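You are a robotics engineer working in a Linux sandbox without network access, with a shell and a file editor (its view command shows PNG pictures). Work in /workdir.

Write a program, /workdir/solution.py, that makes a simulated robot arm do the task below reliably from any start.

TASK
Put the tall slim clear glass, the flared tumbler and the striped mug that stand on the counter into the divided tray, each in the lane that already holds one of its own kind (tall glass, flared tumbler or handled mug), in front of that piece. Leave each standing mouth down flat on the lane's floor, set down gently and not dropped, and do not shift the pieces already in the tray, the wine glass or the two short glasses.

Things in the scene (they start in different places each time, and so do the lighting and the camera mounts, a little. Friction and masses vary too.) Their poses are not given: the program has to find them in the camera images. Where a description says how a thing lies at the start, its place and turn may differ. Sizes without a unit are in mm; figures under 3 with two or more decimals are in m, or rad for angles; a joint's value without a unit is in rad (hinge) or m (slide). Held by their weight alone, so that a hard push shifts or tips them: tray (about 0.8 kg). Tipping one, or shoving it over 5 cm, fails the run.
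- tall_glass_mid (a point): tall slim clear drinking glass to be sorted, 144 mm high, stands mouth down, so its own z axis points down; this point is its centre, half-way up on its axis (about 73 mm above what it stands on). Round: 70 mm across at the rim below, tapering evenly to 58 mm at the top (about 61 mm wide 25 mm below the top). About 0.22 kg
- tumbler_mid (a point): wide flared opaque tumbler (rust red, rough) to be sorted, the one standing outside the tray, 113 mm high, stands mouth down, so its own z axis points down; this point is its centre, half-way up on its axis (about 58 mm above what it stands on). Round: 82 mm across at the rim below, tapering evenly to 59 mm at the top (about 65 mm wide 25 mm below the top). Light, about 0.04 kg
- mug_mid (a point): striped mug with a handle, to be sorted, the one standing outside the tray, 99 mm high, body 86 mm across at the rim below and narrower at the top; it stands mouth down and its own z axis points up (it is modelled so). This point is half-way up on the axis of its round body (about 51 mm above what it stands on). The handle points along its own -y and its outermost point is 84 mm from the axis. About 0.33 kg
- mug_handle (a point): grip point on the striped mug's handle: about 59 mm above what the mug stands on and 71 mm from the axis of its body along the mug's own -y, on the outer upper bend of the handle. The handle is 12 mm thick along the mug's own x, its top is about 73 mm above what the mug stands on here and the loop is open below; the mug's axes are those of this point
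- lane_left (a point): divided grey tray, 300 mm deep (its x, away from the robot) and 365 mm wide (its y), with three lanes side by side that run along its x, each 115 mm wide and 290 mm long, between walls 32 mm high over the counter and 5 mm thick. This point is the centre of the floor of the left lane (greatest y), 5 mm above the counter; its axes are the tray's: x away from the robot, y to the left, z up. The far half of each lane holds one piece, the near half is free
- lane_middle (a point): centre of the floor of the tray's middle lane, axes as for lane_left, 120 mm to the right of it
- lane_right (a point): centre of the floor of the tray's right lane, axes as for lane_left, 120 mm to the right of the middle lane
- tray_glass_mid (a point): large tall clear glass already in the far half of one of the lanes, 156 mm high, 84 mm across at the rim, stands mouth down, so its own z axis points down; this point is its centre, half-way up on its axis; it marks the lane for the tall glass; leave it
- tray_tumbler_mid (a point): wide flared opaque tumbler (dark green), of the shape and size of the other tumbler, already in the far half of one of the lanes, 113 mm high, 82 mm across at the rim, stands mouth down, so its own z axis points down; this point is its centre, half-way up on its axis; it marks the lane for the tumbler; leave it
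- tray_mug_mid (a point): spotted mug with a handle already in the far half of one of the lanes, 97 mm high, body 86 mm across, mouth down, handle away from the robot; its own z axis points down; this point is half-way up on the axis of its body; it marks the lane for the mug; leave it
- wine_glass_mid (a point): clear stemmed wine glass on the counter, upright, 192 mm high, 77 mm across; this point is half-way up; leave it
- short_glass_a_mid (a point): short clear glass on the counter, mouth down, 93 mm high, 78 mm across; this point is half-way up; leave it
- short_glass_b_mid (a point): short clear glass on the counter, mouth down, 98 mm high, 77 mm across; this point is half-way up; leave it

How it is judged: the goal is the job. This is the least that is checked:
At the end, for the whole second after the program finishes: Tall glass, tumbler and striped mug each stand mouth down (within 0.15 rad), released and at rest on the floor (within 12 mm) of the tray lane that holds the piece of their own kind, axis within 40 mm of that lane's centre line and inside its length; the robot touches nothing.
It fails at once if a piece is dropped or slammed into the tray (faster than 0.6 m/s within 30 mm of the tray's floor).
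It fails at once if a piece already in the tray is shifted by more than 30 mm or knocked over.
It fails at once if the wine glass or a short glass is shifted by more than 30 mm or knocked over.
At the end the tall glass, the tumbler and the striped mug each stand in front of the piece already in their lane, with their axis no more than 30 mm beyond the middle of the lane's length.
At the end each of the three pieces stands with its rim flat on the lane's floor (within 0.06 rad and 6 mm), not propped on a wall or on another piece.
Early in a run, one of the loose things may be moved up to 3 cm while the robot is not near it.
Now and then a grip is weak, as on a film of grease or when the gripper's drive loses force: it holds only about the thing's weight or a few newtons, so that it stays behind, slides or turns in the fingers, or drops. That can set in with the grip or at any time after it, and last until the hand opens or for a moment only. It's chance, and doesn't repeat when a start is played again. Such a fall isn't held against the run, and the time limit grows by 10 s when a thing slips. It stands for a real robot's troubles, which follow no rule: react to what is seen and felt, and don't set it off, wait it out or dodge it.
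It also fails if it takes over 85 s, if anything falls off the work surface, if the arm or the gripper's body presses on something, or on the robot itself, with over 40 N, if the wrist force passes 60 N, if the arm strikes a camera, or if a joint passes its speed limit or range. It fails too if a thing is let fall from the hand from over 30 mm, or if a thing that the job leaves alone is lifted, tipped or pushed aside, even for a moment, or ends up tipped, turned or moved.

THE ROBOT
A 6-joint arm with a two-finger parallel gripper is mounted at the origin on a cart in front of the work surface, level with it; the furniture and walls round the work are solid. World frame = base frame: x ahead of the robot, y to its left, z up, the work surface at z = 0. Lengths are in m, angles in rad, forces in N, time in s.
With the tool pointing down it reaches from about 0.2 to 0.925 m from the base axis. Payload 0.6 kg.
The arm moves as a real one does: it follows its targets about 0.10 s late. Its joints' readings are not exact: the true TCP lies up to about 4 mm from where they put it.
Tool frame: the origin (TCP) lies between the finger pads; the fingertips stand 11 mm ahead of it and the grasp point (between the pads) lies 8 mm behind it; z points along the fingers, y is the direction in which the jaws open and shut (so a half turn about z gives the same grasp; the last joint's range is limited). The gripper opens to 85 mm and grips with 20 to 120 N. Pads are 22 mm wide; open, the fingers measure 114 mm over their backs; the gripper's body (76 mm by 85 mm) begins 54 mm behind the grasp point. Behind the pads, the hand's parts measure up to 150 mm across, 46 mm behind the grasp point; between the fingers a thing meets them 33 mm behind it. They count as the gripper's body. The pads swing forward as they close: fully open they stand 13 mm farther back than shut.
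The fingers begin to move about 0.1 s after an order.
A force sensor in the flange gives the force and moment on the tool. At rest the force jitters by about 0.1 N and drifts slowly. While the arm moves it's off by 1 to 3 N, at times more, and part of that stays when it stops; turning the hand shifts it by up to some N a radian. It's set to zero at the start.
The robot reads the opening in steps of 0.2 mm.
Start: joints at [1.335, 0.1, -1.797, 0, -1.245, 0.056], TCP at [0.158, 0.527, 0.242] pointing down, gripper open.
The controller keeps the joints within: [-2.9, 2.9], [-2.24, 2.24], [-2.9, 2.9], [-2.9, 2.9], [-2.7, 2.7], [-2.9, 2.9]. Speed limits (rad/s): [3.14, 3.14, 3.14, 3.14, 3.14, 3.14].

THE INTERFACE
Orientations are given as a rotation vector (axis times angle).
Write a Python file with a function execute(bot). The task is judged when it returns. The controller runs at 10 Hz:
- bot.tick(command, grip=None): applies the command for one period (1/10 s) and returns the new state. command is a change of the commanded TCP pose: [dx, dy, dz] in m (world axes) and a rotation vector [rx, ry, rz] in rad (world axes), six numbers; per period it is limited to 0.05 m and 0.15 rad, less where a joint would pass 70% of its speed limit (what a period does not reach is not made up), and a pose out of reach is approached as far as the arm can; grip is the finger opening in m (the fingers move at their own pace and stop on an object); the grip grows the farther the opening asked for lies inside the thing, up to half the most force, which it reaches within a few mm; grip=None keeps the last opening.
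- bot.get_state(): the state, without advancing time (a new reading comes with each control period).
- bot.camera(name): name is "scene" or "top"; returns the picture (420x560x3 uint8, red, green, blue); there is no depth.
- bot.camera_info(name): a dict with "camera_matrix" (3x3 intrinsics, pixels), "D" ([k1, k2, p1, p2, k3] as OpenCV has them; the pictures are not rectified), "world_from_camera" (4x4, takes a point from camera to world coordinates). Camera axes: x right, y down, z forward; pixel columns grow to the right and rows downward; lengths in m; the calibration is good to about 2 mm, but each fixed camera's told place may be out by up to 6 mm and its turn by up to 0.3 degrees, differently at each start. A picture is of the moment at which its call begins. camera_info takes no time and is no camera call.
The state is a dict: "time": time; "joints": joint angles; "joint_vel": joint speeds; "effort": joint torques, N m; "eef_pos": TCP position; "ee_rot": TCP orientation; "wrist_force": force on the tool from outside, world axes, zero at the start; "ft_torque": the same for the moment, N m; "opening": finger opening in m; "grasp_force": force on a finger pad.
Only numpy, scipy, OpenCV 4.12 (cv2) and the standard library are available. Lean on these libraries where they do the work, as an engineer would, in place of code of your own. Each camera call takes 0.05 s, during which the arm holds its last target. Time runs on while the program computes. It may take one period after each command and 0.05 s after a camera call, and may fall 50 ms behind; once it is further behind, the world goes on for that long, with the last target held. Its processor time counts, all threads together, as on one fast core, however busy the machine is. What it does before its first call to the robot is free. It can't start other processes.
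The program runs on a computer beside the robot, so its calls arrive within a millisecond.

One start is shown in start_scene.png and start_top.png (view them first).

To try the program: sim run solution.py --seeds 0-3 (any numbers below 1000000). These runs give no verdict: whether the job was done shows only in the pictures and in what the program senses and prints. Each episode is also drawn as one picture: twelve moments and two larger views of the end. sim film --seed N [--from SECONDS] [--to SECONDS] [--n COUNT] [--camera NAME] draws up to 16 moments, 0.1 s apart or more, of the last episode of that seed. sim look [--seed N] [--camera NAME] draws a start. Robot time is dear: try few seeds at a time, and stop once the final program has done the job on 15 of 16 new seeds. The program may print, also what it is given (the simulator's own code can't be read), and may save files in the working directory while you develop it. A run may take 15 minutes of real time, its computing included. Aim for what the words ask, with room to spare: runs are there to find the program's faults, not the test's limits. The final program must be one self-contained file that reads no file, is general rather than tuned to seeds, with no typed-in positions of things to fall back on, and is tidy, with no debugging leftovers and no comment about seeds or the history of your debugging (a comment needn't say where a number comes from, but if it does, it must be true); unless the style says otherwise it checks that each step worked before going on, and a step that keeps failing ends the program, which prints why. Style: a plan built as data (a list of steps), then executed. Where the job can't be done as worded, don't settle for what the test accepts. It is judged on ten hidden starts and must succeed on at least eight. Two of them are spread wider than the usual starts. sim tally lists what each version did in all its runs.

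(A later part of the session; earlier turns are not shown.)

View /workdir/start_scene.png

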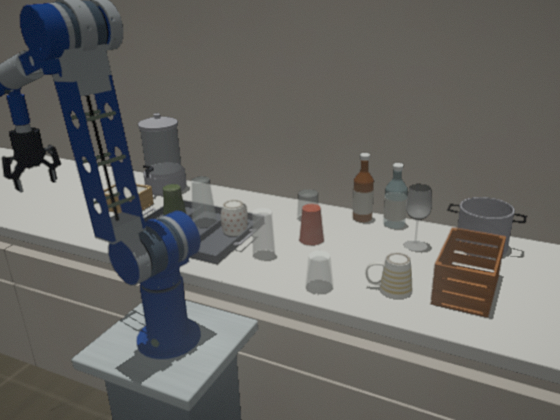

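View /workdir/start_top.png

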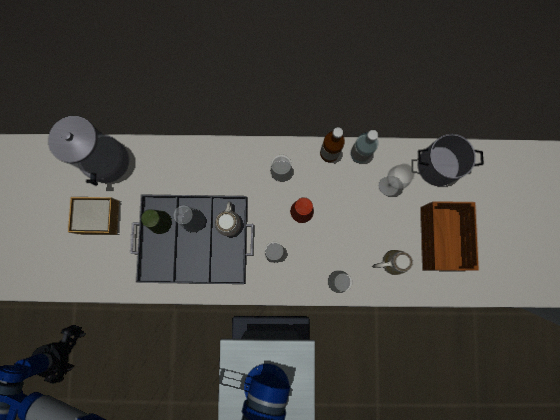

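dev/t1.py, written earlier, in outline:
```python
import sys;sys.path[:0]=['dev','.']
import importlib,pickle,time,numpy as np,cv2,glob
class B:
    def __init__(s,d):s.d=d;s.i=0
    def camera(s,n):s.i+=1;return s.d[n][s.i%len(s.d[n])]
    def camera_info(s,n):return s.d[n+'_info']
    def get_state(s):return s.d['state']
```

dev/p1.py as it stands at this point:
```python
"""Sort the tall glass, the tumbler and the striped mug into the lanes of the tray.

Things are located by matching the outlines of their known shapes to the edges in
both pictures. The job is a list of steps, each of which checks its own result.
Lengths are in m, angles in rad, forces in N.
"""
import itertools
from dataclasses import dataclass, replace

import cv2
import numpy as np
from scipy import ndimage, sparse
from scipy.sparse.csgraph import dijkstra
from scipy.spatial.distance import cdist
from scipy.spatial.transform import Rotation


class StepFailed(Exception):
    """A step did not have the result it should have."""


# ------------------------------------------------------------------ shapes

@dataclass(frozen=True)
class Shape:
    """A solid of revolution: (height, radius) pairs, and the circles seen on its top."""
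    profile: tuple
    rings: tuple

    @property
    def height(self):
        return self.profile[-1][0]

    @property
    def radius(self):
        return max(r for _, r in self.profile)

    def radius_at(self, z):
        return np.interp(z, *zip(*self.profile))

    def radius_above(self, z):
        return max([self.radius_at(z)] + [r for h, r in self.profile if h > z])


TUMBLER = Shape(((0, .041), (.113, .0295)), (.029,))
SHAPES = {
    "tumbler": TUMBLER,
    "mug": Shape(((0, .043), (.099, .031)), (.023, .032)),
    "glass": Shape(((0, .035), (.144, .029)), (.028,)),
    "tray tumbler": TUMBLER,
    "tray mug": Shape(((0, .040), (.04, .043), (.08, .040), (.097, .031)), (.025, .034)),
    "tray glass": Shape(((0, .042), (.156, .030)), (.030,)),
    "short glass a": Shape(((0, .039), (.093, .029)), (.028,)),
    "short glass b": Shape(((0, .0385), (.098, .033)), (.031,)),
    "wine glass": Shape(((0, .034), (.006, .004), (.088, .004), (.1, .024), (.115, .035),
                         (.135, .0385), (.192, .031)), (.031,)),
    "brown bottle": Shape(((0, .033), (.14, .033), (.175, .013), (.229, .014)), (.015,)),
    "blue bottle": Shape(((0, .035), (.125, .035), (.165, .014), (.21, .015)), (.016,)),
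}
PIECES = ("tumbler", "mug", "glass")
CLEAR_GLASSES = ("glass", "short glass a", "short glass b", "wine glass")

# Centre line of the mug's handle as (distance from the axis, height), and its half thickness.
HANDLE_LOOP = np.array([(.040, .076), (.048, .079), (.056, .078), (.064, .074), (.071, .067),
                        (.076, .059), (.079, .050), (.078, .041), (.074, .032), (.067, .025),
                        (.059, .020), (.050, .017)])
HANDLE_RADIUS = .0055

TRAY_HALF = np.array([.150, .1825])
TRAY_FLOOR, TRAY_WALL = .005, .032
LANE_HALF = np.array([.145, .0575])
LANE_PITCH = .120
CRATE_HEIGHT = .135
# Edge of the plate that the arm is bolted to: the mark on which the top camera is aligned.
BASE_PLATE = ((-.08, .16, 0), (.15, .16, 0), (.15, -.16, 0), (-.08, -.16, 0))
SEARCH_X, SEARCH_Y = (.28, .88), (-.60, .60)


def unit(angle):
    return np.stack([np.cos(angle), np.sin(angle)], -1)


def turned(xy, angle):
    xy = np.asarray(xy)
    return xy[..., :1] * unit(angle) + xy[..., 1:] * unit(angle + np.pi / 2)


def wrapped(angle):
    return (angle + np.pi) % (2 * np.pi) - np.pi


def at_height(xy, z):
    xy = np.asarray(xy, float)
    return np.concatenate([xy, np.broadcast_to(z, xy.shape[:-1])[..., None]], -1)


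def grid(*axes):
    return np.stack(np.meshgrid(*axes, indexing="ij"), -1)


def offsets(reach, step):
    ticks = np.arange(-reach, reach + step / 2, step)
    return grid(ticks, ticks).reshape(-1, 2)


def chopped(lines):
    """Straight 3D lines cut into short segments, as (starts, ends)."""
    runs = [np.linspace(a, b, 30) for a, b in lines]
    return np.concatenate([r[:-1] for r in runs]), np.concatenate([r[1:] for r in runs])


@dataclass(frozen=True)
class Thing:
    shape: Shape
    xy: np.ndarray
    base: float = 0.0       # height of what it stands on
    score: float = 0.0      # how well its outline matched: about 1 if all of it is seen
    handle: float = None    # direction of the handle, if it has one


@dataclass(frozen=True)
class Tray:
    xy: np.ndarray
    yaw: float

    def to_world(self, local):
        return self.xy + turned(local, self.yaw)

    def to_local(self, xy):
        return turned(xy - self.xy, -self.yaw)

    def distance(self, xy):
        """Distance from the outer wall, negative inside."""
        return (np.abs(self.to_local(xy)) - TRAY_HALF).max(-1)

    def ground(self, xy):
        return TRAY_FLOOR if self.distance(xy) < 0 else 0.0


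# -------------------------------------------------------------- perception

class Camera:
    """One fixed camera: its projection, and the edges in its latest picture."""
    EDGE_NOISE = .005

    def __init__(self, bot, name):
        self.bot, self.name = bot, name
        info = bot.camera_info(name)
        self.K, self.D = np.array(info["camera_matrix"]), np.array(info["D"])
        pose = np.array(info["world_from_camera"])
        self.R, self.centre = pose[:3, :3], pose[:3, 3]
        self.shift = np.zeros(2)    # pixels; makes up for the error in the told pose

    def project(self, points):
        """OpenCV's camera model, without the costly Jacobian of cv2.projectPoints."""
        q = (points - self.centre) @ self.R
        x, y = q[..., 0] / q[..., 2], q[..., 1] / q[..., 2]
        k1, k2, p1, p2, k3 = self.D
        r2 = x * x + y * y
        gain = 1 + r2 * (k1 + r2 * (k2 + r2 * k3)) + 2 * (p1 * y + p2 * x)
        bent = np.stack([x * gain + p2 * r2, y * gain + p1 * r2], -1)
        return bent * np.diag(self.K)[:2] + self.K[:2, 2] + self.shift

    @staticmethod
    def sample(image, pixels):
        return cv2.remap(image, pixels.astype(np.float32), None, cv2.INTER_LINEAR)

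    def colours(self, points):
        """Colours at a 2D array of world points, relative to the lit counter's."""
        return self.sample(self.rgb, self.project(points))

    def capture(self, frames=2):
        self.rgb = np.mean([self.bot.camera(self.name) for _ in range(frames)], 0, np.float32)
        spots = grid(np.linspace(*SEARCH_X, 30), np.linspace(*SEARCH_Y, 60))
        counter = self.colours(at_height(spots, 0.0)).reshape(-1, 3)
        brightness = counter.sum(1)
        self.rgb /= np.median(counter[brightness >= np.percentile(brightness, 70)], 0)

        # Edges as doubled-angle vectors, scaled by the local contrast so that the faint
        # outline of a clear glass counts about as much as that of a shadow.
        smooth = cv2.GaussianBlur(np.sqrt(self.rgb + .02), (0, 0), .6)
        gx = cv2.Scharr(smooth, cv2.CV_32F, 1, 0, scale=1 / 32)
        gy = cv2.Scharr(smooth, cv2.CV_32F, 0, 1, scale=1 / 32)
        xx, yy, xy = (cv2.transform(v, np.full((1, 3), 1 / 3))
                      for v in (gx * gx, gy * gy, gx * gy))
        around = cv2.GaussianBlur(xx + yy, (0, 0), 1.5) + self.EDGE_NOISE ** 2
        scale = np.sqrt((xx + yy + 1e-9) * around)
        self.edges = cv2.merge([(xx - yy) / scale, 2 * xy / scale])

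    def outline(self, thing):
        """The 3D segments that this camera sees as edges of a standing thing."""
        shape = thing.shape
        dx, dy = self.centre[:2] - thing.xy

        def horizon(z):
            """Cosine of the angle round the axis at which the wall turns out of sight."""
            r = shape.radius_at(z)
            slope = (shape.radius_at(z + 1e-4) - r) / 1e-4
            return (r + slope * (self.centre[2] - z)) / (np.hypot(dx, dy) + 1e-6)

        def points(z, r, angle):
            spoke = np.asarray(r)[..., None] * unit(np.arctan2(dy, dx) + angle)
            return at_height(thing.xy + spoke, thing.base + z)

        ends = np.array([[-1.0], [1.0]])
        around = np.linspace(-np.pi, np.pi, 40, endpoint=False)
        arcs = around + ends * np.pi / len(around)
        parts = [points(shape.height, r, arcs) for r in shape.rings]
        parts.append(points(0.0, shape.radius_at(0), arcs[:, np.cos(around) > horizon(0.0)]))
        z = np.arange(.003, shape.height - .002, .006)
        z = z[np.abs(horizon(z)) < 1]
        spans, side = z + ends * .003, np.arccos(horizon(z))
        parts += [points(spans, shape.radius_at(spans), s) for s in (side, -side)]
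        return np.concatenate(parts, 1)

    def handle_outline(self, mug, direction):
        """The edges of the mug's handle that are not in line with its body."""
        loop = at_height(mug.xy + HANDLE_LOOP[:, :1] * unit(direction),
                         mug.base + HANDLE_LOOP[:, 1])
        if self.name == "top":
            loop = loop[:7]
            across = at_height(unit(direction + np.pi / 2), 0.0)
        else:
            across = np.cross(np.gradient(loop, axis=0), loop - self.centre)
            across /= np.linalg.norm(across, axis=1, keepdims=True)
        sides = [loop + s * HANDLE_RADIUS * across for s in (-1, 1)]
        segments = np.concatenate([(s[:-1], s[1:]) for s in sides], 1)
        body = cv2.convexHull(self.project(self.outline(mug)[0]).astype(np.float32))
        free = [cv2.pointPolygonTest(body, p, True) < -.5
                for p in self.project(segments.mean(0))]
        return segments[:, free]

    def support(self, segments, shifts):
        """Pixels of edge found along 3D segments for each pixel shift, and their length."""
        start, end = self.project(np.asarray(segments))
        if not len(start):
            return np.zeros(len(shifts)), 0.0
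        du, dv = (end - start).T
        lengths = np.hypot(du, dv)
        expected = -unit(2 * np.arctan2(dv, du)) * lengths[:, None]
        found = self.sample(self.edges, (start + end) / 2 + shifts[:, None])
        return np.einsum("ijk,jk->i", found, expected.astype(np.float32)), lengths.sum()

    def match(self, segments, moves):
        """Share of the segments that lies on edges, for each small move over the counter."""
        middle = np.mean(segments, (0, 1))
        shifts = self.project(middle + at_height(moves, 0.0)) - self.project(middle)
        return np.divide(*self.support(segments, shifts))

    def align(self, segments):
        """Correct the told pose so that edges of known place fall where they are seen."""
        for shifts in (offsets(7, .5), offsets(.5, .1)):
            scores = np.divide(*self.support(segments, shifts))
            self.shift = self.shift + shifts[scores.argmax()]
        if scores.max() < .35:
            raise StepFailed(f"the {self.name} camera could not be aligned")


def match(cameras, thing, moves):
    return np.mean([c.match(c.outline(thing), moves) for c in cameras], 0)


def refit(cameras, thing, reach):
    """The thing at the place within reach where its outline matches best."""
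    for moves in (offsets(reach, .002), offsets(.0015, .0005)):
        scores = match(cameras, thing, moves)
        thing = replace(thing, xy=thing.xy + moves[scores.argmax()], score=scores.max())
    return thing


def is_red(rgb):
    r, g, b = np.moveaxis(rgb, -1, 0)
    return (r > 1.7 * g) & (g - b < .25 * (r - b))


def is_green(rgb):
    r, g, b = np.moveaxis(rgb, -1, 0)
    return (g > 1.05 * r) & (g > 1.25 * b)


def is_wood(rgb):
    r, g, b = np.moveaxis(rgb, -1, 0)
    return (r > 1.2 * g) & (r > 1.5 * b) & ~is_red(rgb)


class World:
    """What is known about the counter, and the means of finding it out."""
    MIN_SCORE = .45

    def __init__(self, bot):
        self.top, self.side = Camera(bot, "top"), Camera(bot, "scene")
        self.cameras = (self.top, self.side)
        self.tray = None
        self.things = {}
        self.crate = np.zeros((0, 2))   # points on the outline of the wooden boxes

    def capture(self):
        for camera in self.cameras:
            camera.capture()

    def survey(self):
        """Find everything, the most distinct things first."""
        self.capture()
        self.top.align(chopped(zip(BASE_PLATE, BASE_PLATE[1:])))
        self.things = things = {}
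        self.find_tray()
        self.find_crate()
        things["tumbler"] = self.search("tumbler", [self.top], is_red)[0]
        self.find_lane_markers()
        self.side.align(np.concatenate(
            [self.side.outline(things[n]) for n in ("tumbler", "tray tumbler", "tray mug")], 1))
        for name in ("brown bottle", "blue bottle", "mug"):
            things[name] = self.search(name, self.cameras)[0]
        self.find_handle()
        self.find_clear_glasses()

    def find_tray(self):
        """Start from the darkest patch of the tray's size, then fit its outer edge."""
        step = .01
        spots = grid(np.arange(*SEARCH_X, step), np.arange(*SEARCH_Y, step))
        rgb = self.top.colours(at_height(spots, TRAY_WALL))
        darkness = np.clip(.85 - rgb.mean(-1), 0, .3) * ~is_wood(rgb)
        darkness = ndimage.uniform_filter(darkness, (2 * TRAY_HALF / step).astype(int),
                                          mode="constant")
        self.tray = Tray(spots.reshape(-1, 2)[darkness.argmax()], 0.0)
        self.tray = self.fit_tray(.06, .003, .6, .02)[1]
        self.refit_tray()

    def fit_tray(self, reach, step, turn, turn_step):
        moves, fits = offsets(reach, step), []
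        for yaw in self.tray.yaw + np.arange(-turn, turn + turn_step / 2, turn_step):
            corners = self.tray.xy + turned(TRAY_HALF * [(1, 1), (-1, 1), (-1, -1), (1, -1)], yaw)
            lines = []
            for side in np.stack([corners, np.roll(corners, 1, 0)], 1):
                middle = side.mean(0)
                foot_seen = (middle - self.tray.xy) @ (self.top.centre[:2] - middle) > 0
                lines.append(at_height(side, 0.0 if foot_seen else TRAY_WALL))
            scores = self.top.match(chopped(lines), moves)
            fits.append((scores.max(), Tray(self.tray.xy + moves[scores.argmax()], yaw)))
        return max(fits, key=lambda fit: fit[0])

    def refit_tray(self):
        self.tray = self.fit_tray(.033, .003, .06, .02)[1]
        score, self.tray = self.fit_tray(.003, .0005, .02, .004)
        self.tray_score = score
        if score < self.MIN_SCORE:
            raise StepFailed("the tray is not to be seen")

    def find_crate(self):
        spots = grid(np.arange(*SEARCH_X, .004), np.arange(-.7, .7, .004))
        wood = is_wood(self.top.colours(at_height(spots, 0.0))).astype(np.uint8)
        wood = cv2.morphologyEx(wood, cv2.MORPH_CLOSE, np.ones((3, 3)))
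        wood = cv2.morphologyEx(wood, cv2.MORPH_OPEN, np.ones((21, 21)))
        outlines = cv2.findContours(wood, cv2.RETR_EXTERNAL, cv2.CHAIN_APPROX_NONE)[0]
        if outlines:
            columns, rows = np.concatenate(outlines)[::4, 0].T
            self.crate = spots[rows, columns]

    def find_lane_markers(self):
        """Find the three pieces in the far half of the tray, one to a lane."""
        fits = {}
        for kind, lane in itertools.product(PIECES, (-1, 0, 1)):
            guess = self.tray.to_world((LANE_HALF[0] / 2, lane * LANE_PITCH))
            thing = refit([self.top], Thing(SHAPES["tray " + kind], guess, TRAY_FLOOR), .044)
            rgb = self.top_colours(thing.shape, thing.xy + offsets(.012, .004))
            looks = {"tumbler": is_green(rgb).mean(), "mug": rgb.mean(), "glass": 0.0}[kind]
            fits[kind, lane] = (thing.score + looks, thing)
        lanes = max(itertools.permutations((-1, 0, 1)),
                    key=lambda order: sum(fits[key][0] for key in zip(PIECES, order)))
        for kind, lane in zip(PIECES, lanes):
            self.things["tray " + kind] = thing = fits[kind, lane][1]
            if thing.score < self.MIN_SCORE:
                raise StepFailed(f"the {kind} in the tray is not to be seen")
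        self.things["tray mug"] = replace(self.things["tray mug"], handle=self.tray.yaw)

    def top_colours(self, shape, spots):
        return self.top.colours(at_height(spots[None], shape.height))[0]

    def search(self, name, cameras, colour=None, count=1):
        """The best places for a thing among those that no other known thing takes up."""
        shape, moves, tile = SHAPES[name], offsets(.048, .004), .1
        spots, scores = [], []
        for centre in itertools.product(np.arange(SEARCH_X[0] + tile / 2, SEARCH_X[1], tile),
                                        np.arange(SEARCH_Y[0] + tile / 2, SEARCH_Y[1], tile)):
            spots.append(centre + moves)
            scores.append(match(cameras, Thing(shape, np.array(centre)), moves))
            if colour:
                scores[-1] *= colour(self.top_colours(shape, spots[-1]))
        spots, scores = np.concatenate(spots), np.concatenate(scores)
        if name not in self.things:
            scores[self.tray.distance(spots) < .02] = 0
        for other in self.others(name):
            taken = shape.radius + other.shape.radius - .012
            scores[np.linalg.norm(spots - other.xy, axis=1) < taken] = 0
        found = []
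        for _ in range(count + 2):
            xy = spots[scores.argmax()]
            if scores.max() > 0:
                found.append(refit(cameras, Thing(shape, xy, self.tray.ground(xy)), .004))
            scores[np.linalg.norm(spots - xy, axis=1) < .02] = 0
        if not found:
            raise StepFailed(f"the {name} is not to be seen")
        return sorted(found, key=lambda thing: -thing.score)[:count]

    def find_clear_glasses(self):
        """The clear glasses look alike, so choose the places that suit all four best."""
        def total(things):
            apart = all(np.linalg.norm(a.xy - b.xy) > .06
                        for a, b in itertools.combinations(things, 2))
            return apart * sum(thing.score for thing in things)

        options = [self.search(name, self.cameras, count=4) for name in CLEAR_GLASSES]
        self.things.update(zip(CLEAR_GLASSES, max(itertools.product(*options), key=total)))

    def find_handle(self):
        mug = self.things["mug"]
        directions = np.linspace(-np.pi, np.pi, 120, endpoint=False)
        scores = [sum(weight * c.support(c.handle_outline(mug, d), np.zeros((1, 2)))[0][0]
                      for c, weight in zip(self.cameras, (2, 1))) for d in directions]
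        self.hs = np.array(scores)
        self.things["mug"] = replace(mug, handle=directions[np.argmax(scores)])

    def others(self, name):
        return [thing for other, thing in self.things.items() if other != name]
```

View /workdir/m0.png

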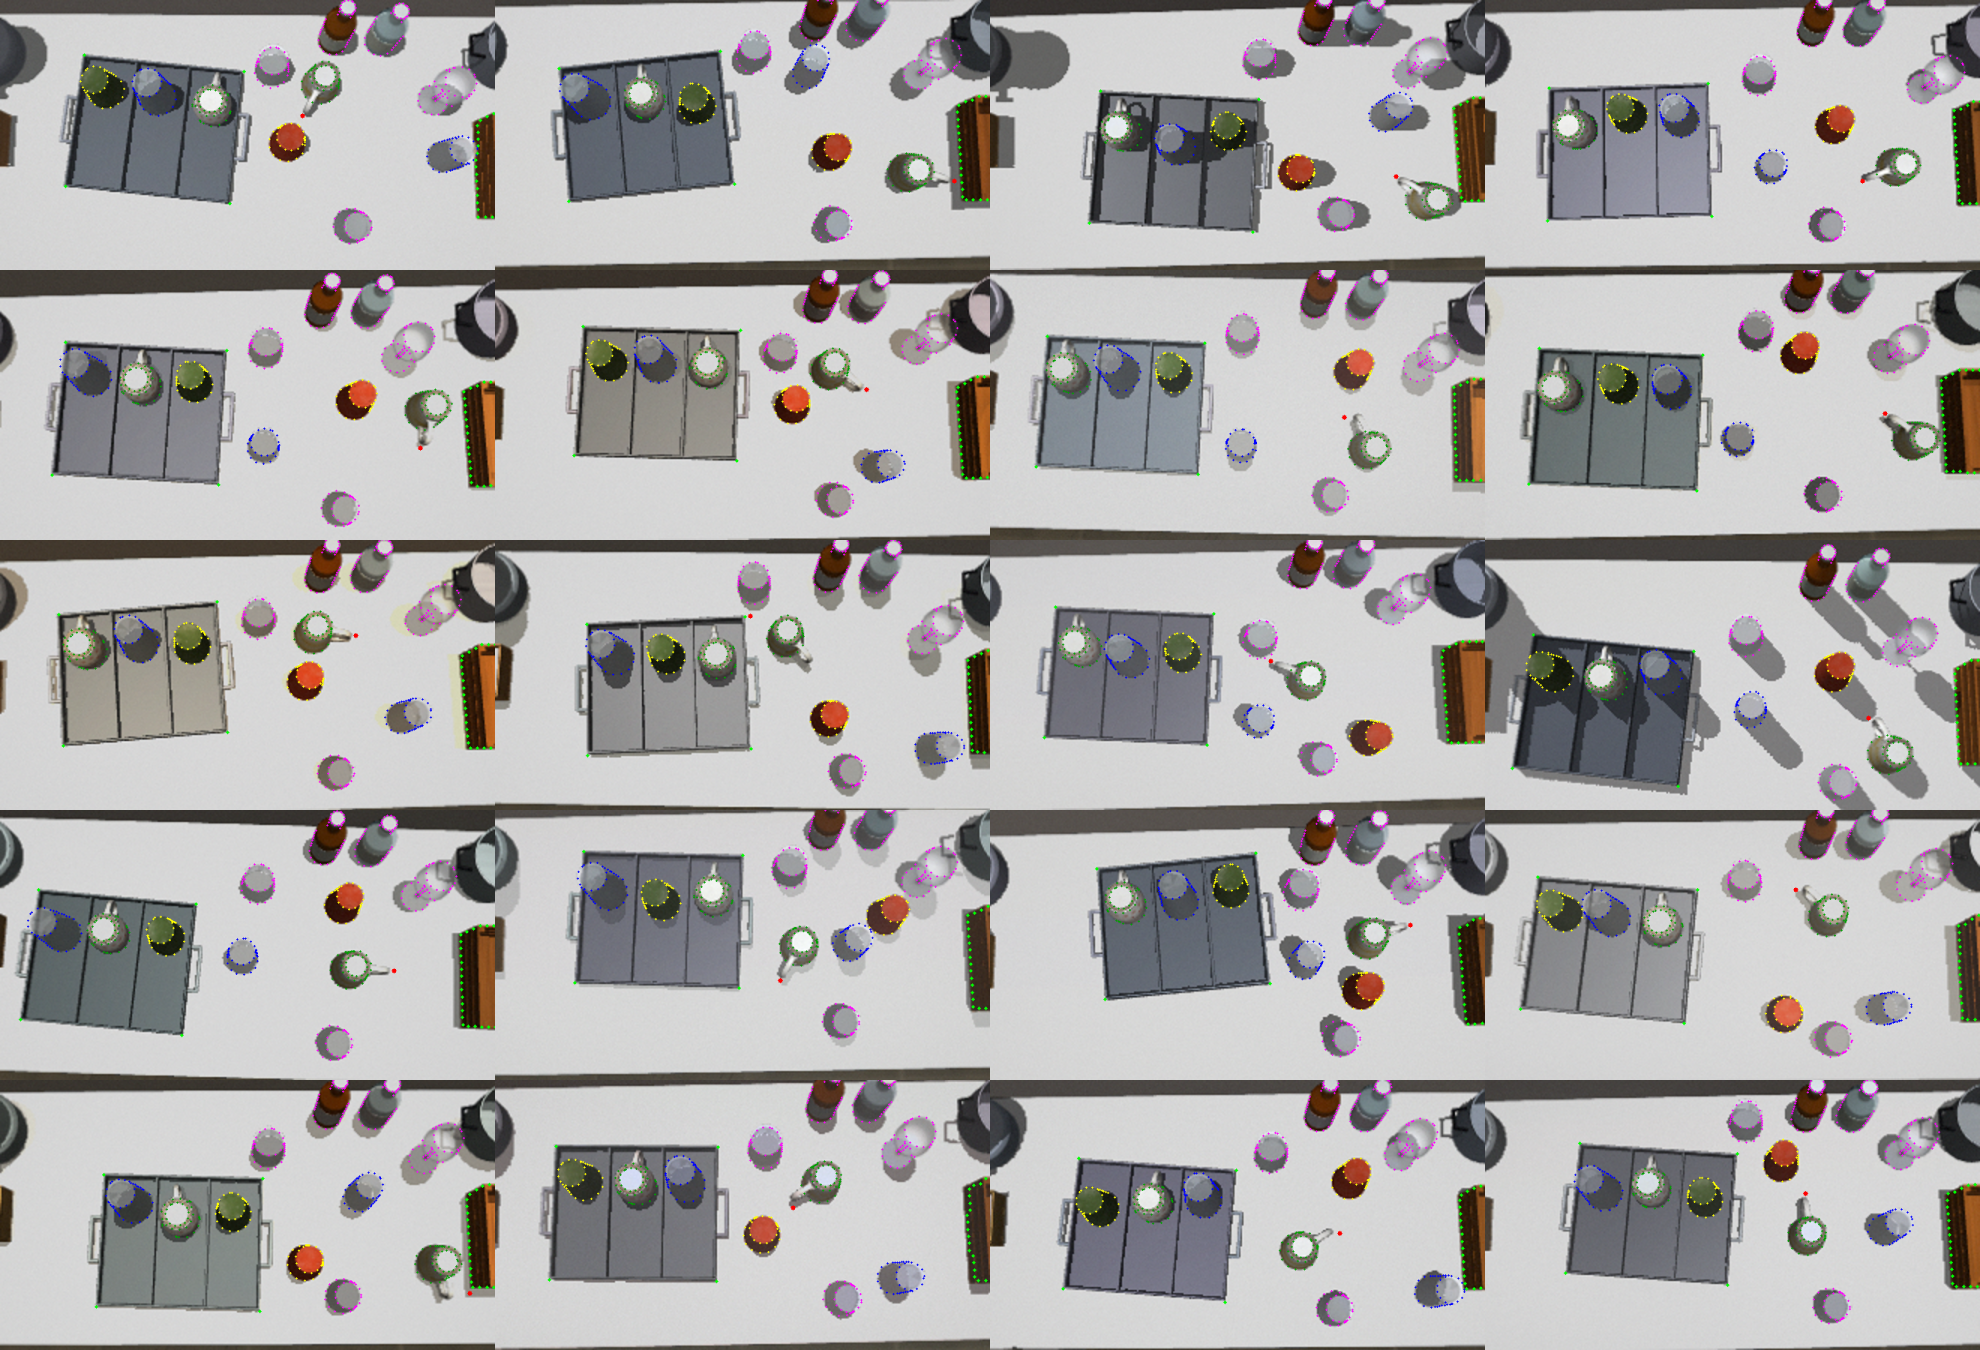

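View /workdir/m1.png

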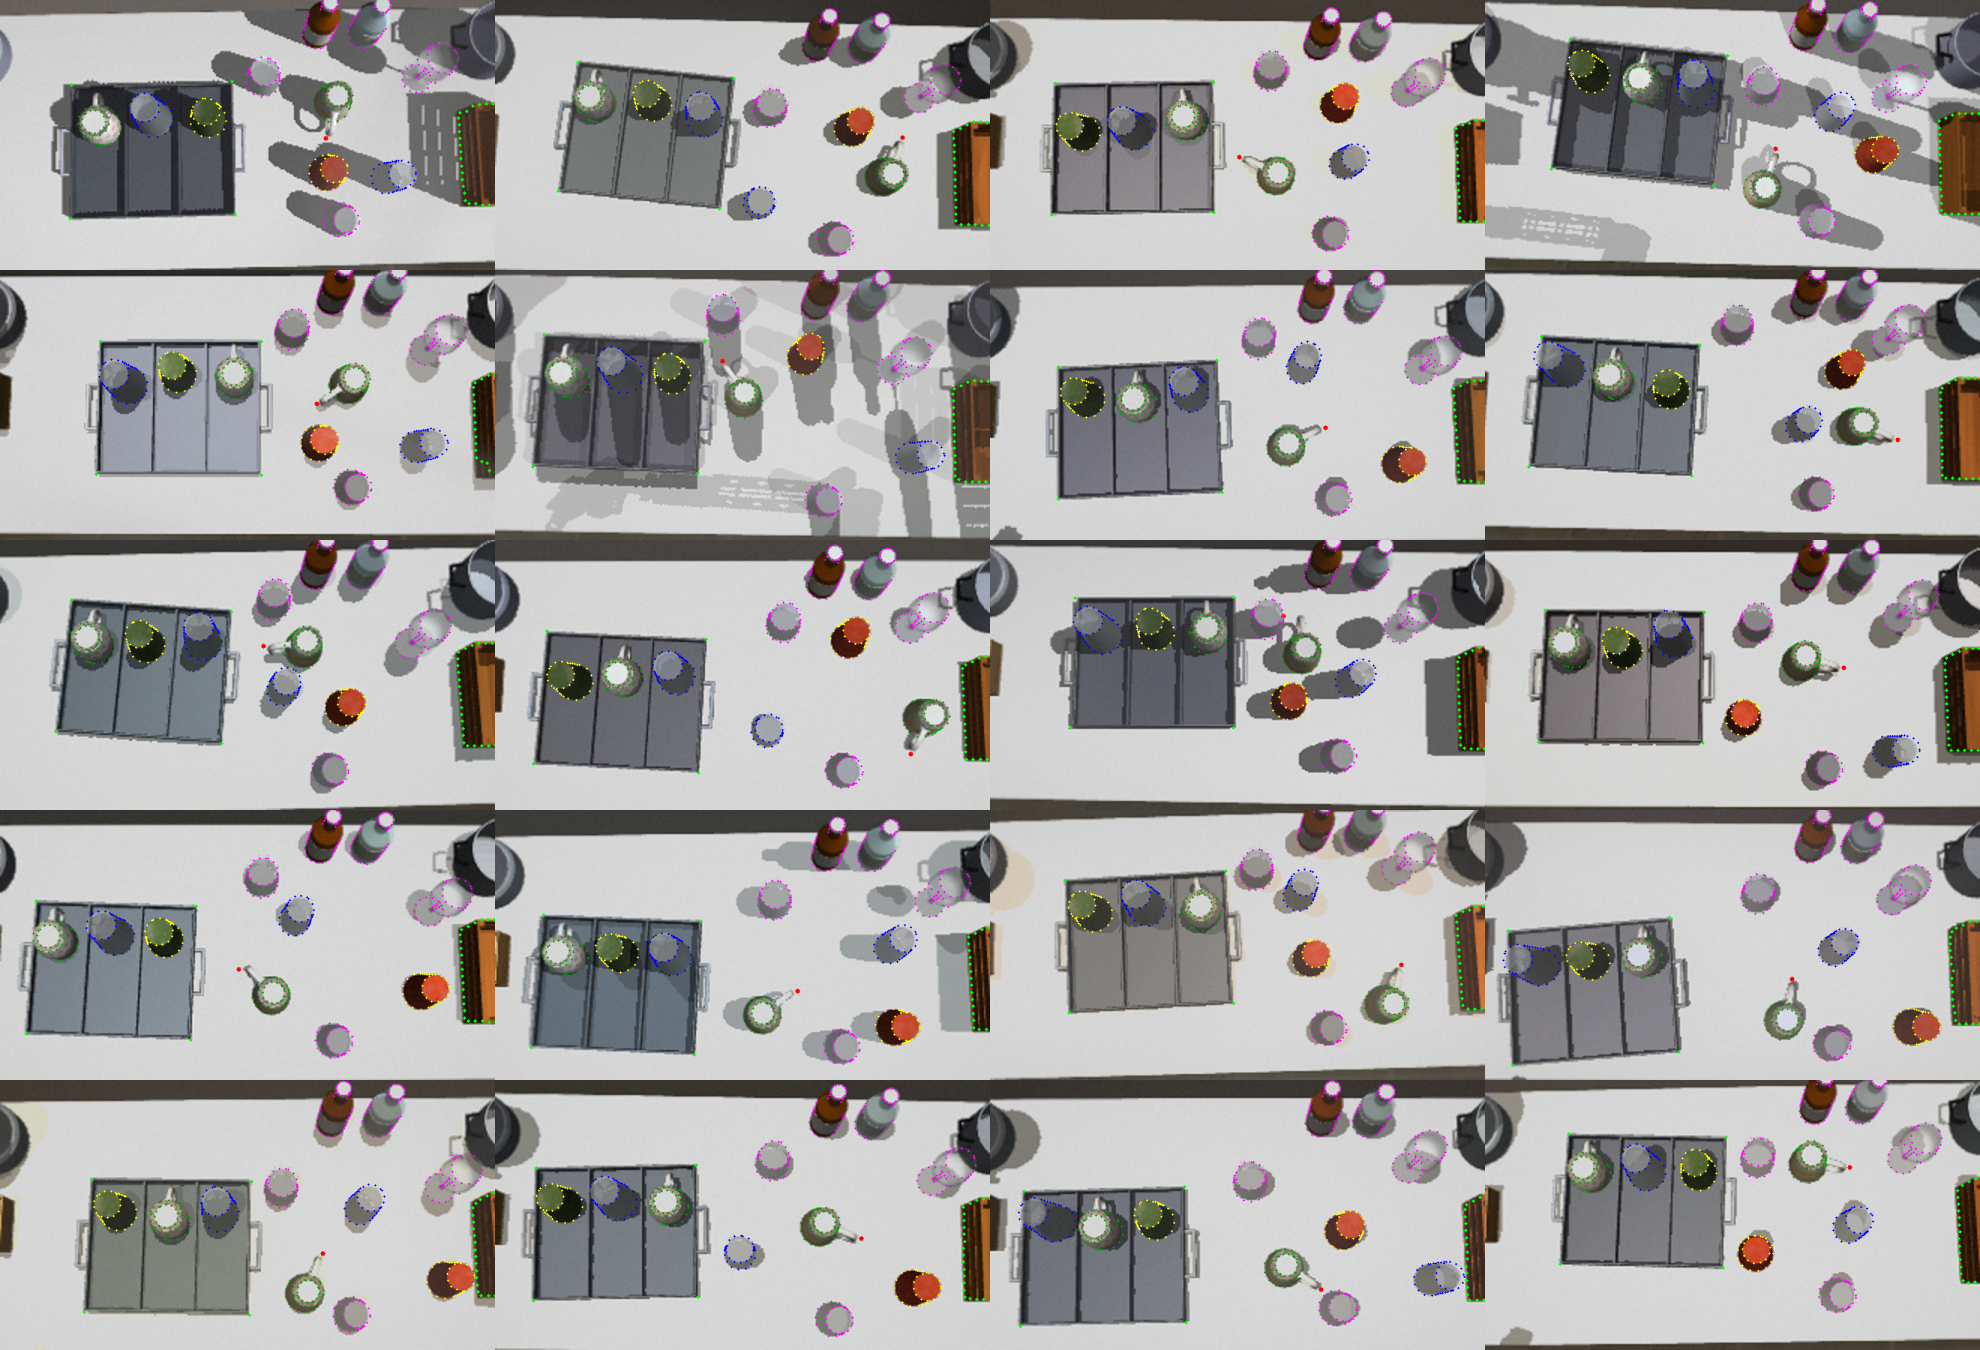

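```bash
cd /workdir; cat > dev/t2.py <<'E'
import sys;sys.argv=['','p1'];sys.path[:0]=['dev']
from t1 import *
W=[];A=[];E=[]
for s in range(40):
    w=S.World(B(pickle.load(open(f'data/{s}.pkl','rb'))));w.survey();W.append(w);m=w.things['mug']
    g=S.grid(np.arange(.1,-.1,-.001),np.arange(.1,-.1,-.001))
    A.append(w.top.colours(S.at_height(m.xy+S.turned(g,m.handle),.07)))
    v=m.xy-w.side.centre[:2];v/=np.linalg.norm(v)
    if abs(v@S.unit(m.handle))<.5 and w.hs.max()>45:
        g=S.grid(np.arange(.1,0,-.0002),np.arange(0,.1,.0002))
        E.append(w.side.colours(S.at_height(m.xy+g[...,1:]*S.unit(m.handle),g[...,0])))
pickle.dump(W,open('data/W.pk','wb'))
a=np.vstack([np.hstack(A[i:i+8]) for i in range(0,40,8)]);e=np.mean(E,0);e=(e-.4)*1.8
for r,z in S.HANDLE_LOOP:cv2.circle(e,(int(r*5000),int((.1-z)*5000)),3,(1,0,0),-1)
cv2.imwrite('m.png',np.clip(np.hstack([a,np.vstack([e,e*0])])*200,0,255).astype(np.uint8)[...,::-1])
E
python3 dev/t2.py
```

View /workdir/m.png

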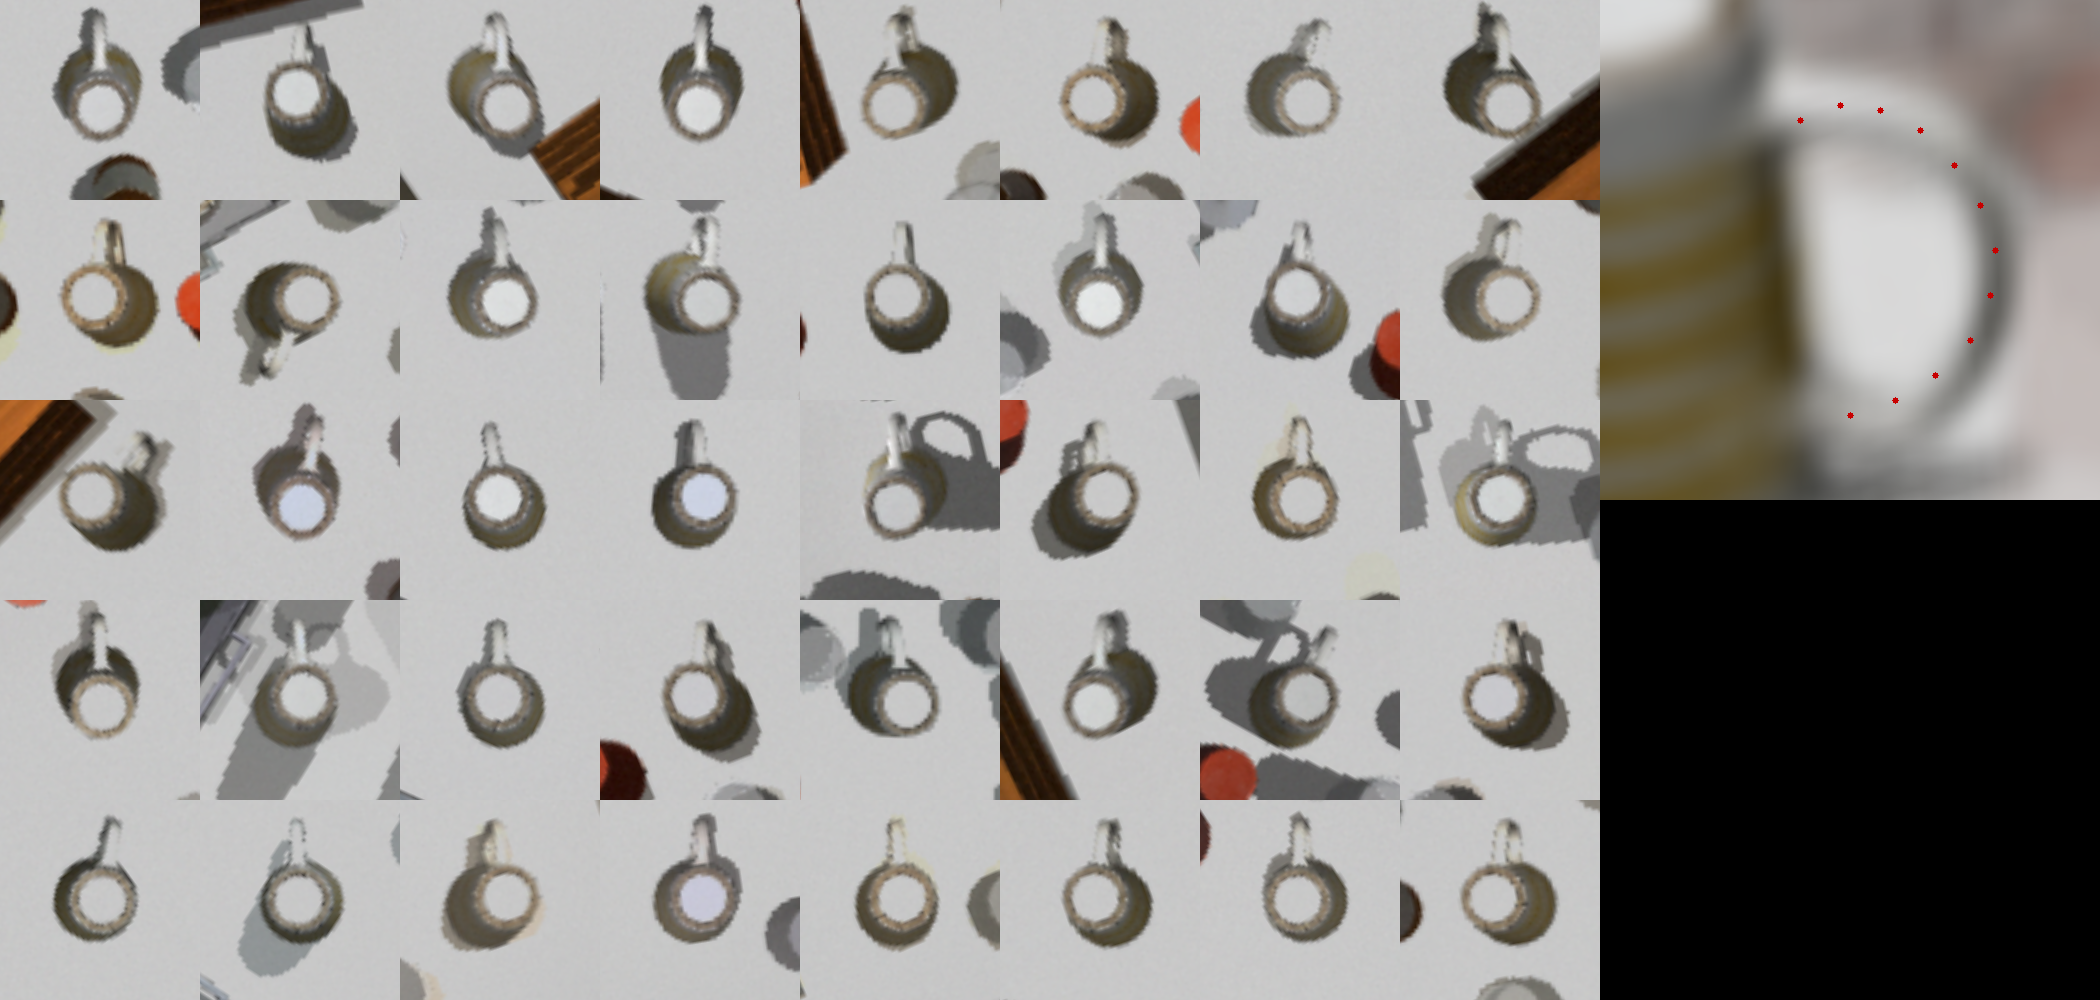

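```bash
cd /workdir; python3 - <<'E'
s=open('dev/p1.py').read()
a=s.index('HANDLE_LOOP = ');b=s.index('HANDLE_RADIUS =')
s=s[:a]+'''HANDLE_LOOP = np.array([(.040, .079), (.048, .079), (.056, .078), (.064, .074), (.071, .068),
                        (.076, .060), (.079, .050), (.079, .040), (.076, .030), (.070, .022),
                        (.061, .016), (.050, .014)])
'''+s[b:]
s=s.replace('Shape(((0, .043), (.099, .031)), (.023, .032))','Shape(((0, .043), (.09, .034), (.099, .031)), (.023, .033))')
a=s.index('    def handle_outline');b=s.index('    def support')
s=s[:a]+'''    def handle_loop_score(self, mug, direction):
        """Edges along the handle's loop, where it is not in line with the mug's body."""
        loop = at_height(mug.xy + HANDLE_LOOP[:, :1] * unit(direction),
                         mug.base + HANDLE_LOOP[:, 1])
        across = np.cross(np.gradient(loop, axis=0), loop - self.centre)
        across *= HANDLE_RADIUS / np.linalg.norm(across, axis=1, keepdims=True)
        segments = np.concatenate([(s[:-1], s[1:]) for s in (loop - across, loop + across)], 1)
        sideways = turned(mug.xy - self.centre[:2], np.pi / 2)
        out = (segments[0, :, :2] - mug.xy) @ sideways / np.linalg.norm(sideways)
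        free = np.abs(out) > mug.shape.radius
        return free.any() and free.mean() * self.match(segments[:, free], np.zeros((1, 2)))[0]

    def handle_ridge_score(self, mug, direction):
        """From above, the back of the handle is a white ridge between two darker flanks."""
        along, across = np.arange(.039, .072, .003), np.linspace(-.009, .009, 13)
        z = mug.base + np.interp(along, *HANDLE_LOOP[:6].T) + HANDLE_RADIUS / 2
        spots = mug.xy + turned(grid(along, across), direction)
        grey = self.colours(at_height(spots, z[:, None])).mean(-1)
        ridge = grey[:, 5:8].mean(1)
        flanks = np.maximum(grey[:, :4].min(1), grey[:, -4:].min(1))
        return np.mean(np.tanh((ridge - flanks) / .1) * np.clip((ridge - .6) / .3, 0, 1))

'''+s[b:]
s=s.replace('''        if not len(start):
            return np.zeros(len(shifts)), 0.0
''','').replace('''Pixels of edge found along 3D segments for each pixel shift, and their length.''','Share of the 3D segments that lies on edges, for each shift in pixels.').replace('expected.astype(np.float32)), lengths.sum()','expected.astype(np.float32)) / lengths.sum()').replace('np.divide(*self.support(segments, shifts))','self.support(segments, shifts)').replace('Share of the segments that lies on edges, for each small move over the counter.','The same for each small move over the counter.')
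a=s.index('        scores = [sum(weight');b=s.index('        self.hs =')
s=s[:a]+'''        scores = [self.top.handle_ridge_score(mug, d) + .5 * self.side.handle_loop_score(mug, d)
                  for d in directions]
'''+s[b:]
open('dev/p1.py','w').write(s)
E
sed -i 's/w.hs.max()>45/True/' dev/t2.py; cat >> dev/t2.py <<'E'
for s,w in enumerate(W):
    h=np.roll(w.hs,-w.hs.argmax());print(f'{s}:{h[0]:.2f}/{h[8:-8].max():.2f}',end=' ')
E
python3 dev/t2.py
```

View /workdir/m.png

```text
0:1.17/0.07 1:0.99/0.11 2:1.15/0.14 3:1.23/0.10 4:0.41/0.11 5:0.40/0.13 6:0.20/0.15 7:0.89/0.04 8:0.80/0.17 9:0.46/0.13 10:0.76/0.09 11:0.85/0.11 12:1.01/0.11 13:1.26/0.10 14:1.15/0.19 15:0.48/0.12 16:0.15/0.10 17:1.02/0.13 18:1.30/0.17 19:0.47/0.10 20:0.87/0.03 21:0.42/0.14 22:1.13/0.09 23:0.99/0.15 24:1.16/0.14 25:0.94/0.40 26:1.09/0.20 27:0.60/0.17 28:0.61/0.15 29:0.79/0.07 30:0.35/0.10 31:0.78/0.13 32:0.42/0.07 33:1.05/0.14 34:0.47/0.11 35:0.98/0.11 36:0.81/0.14 37:0.90/0.14 38:0.83/0.06 39:1.06/0.10
```

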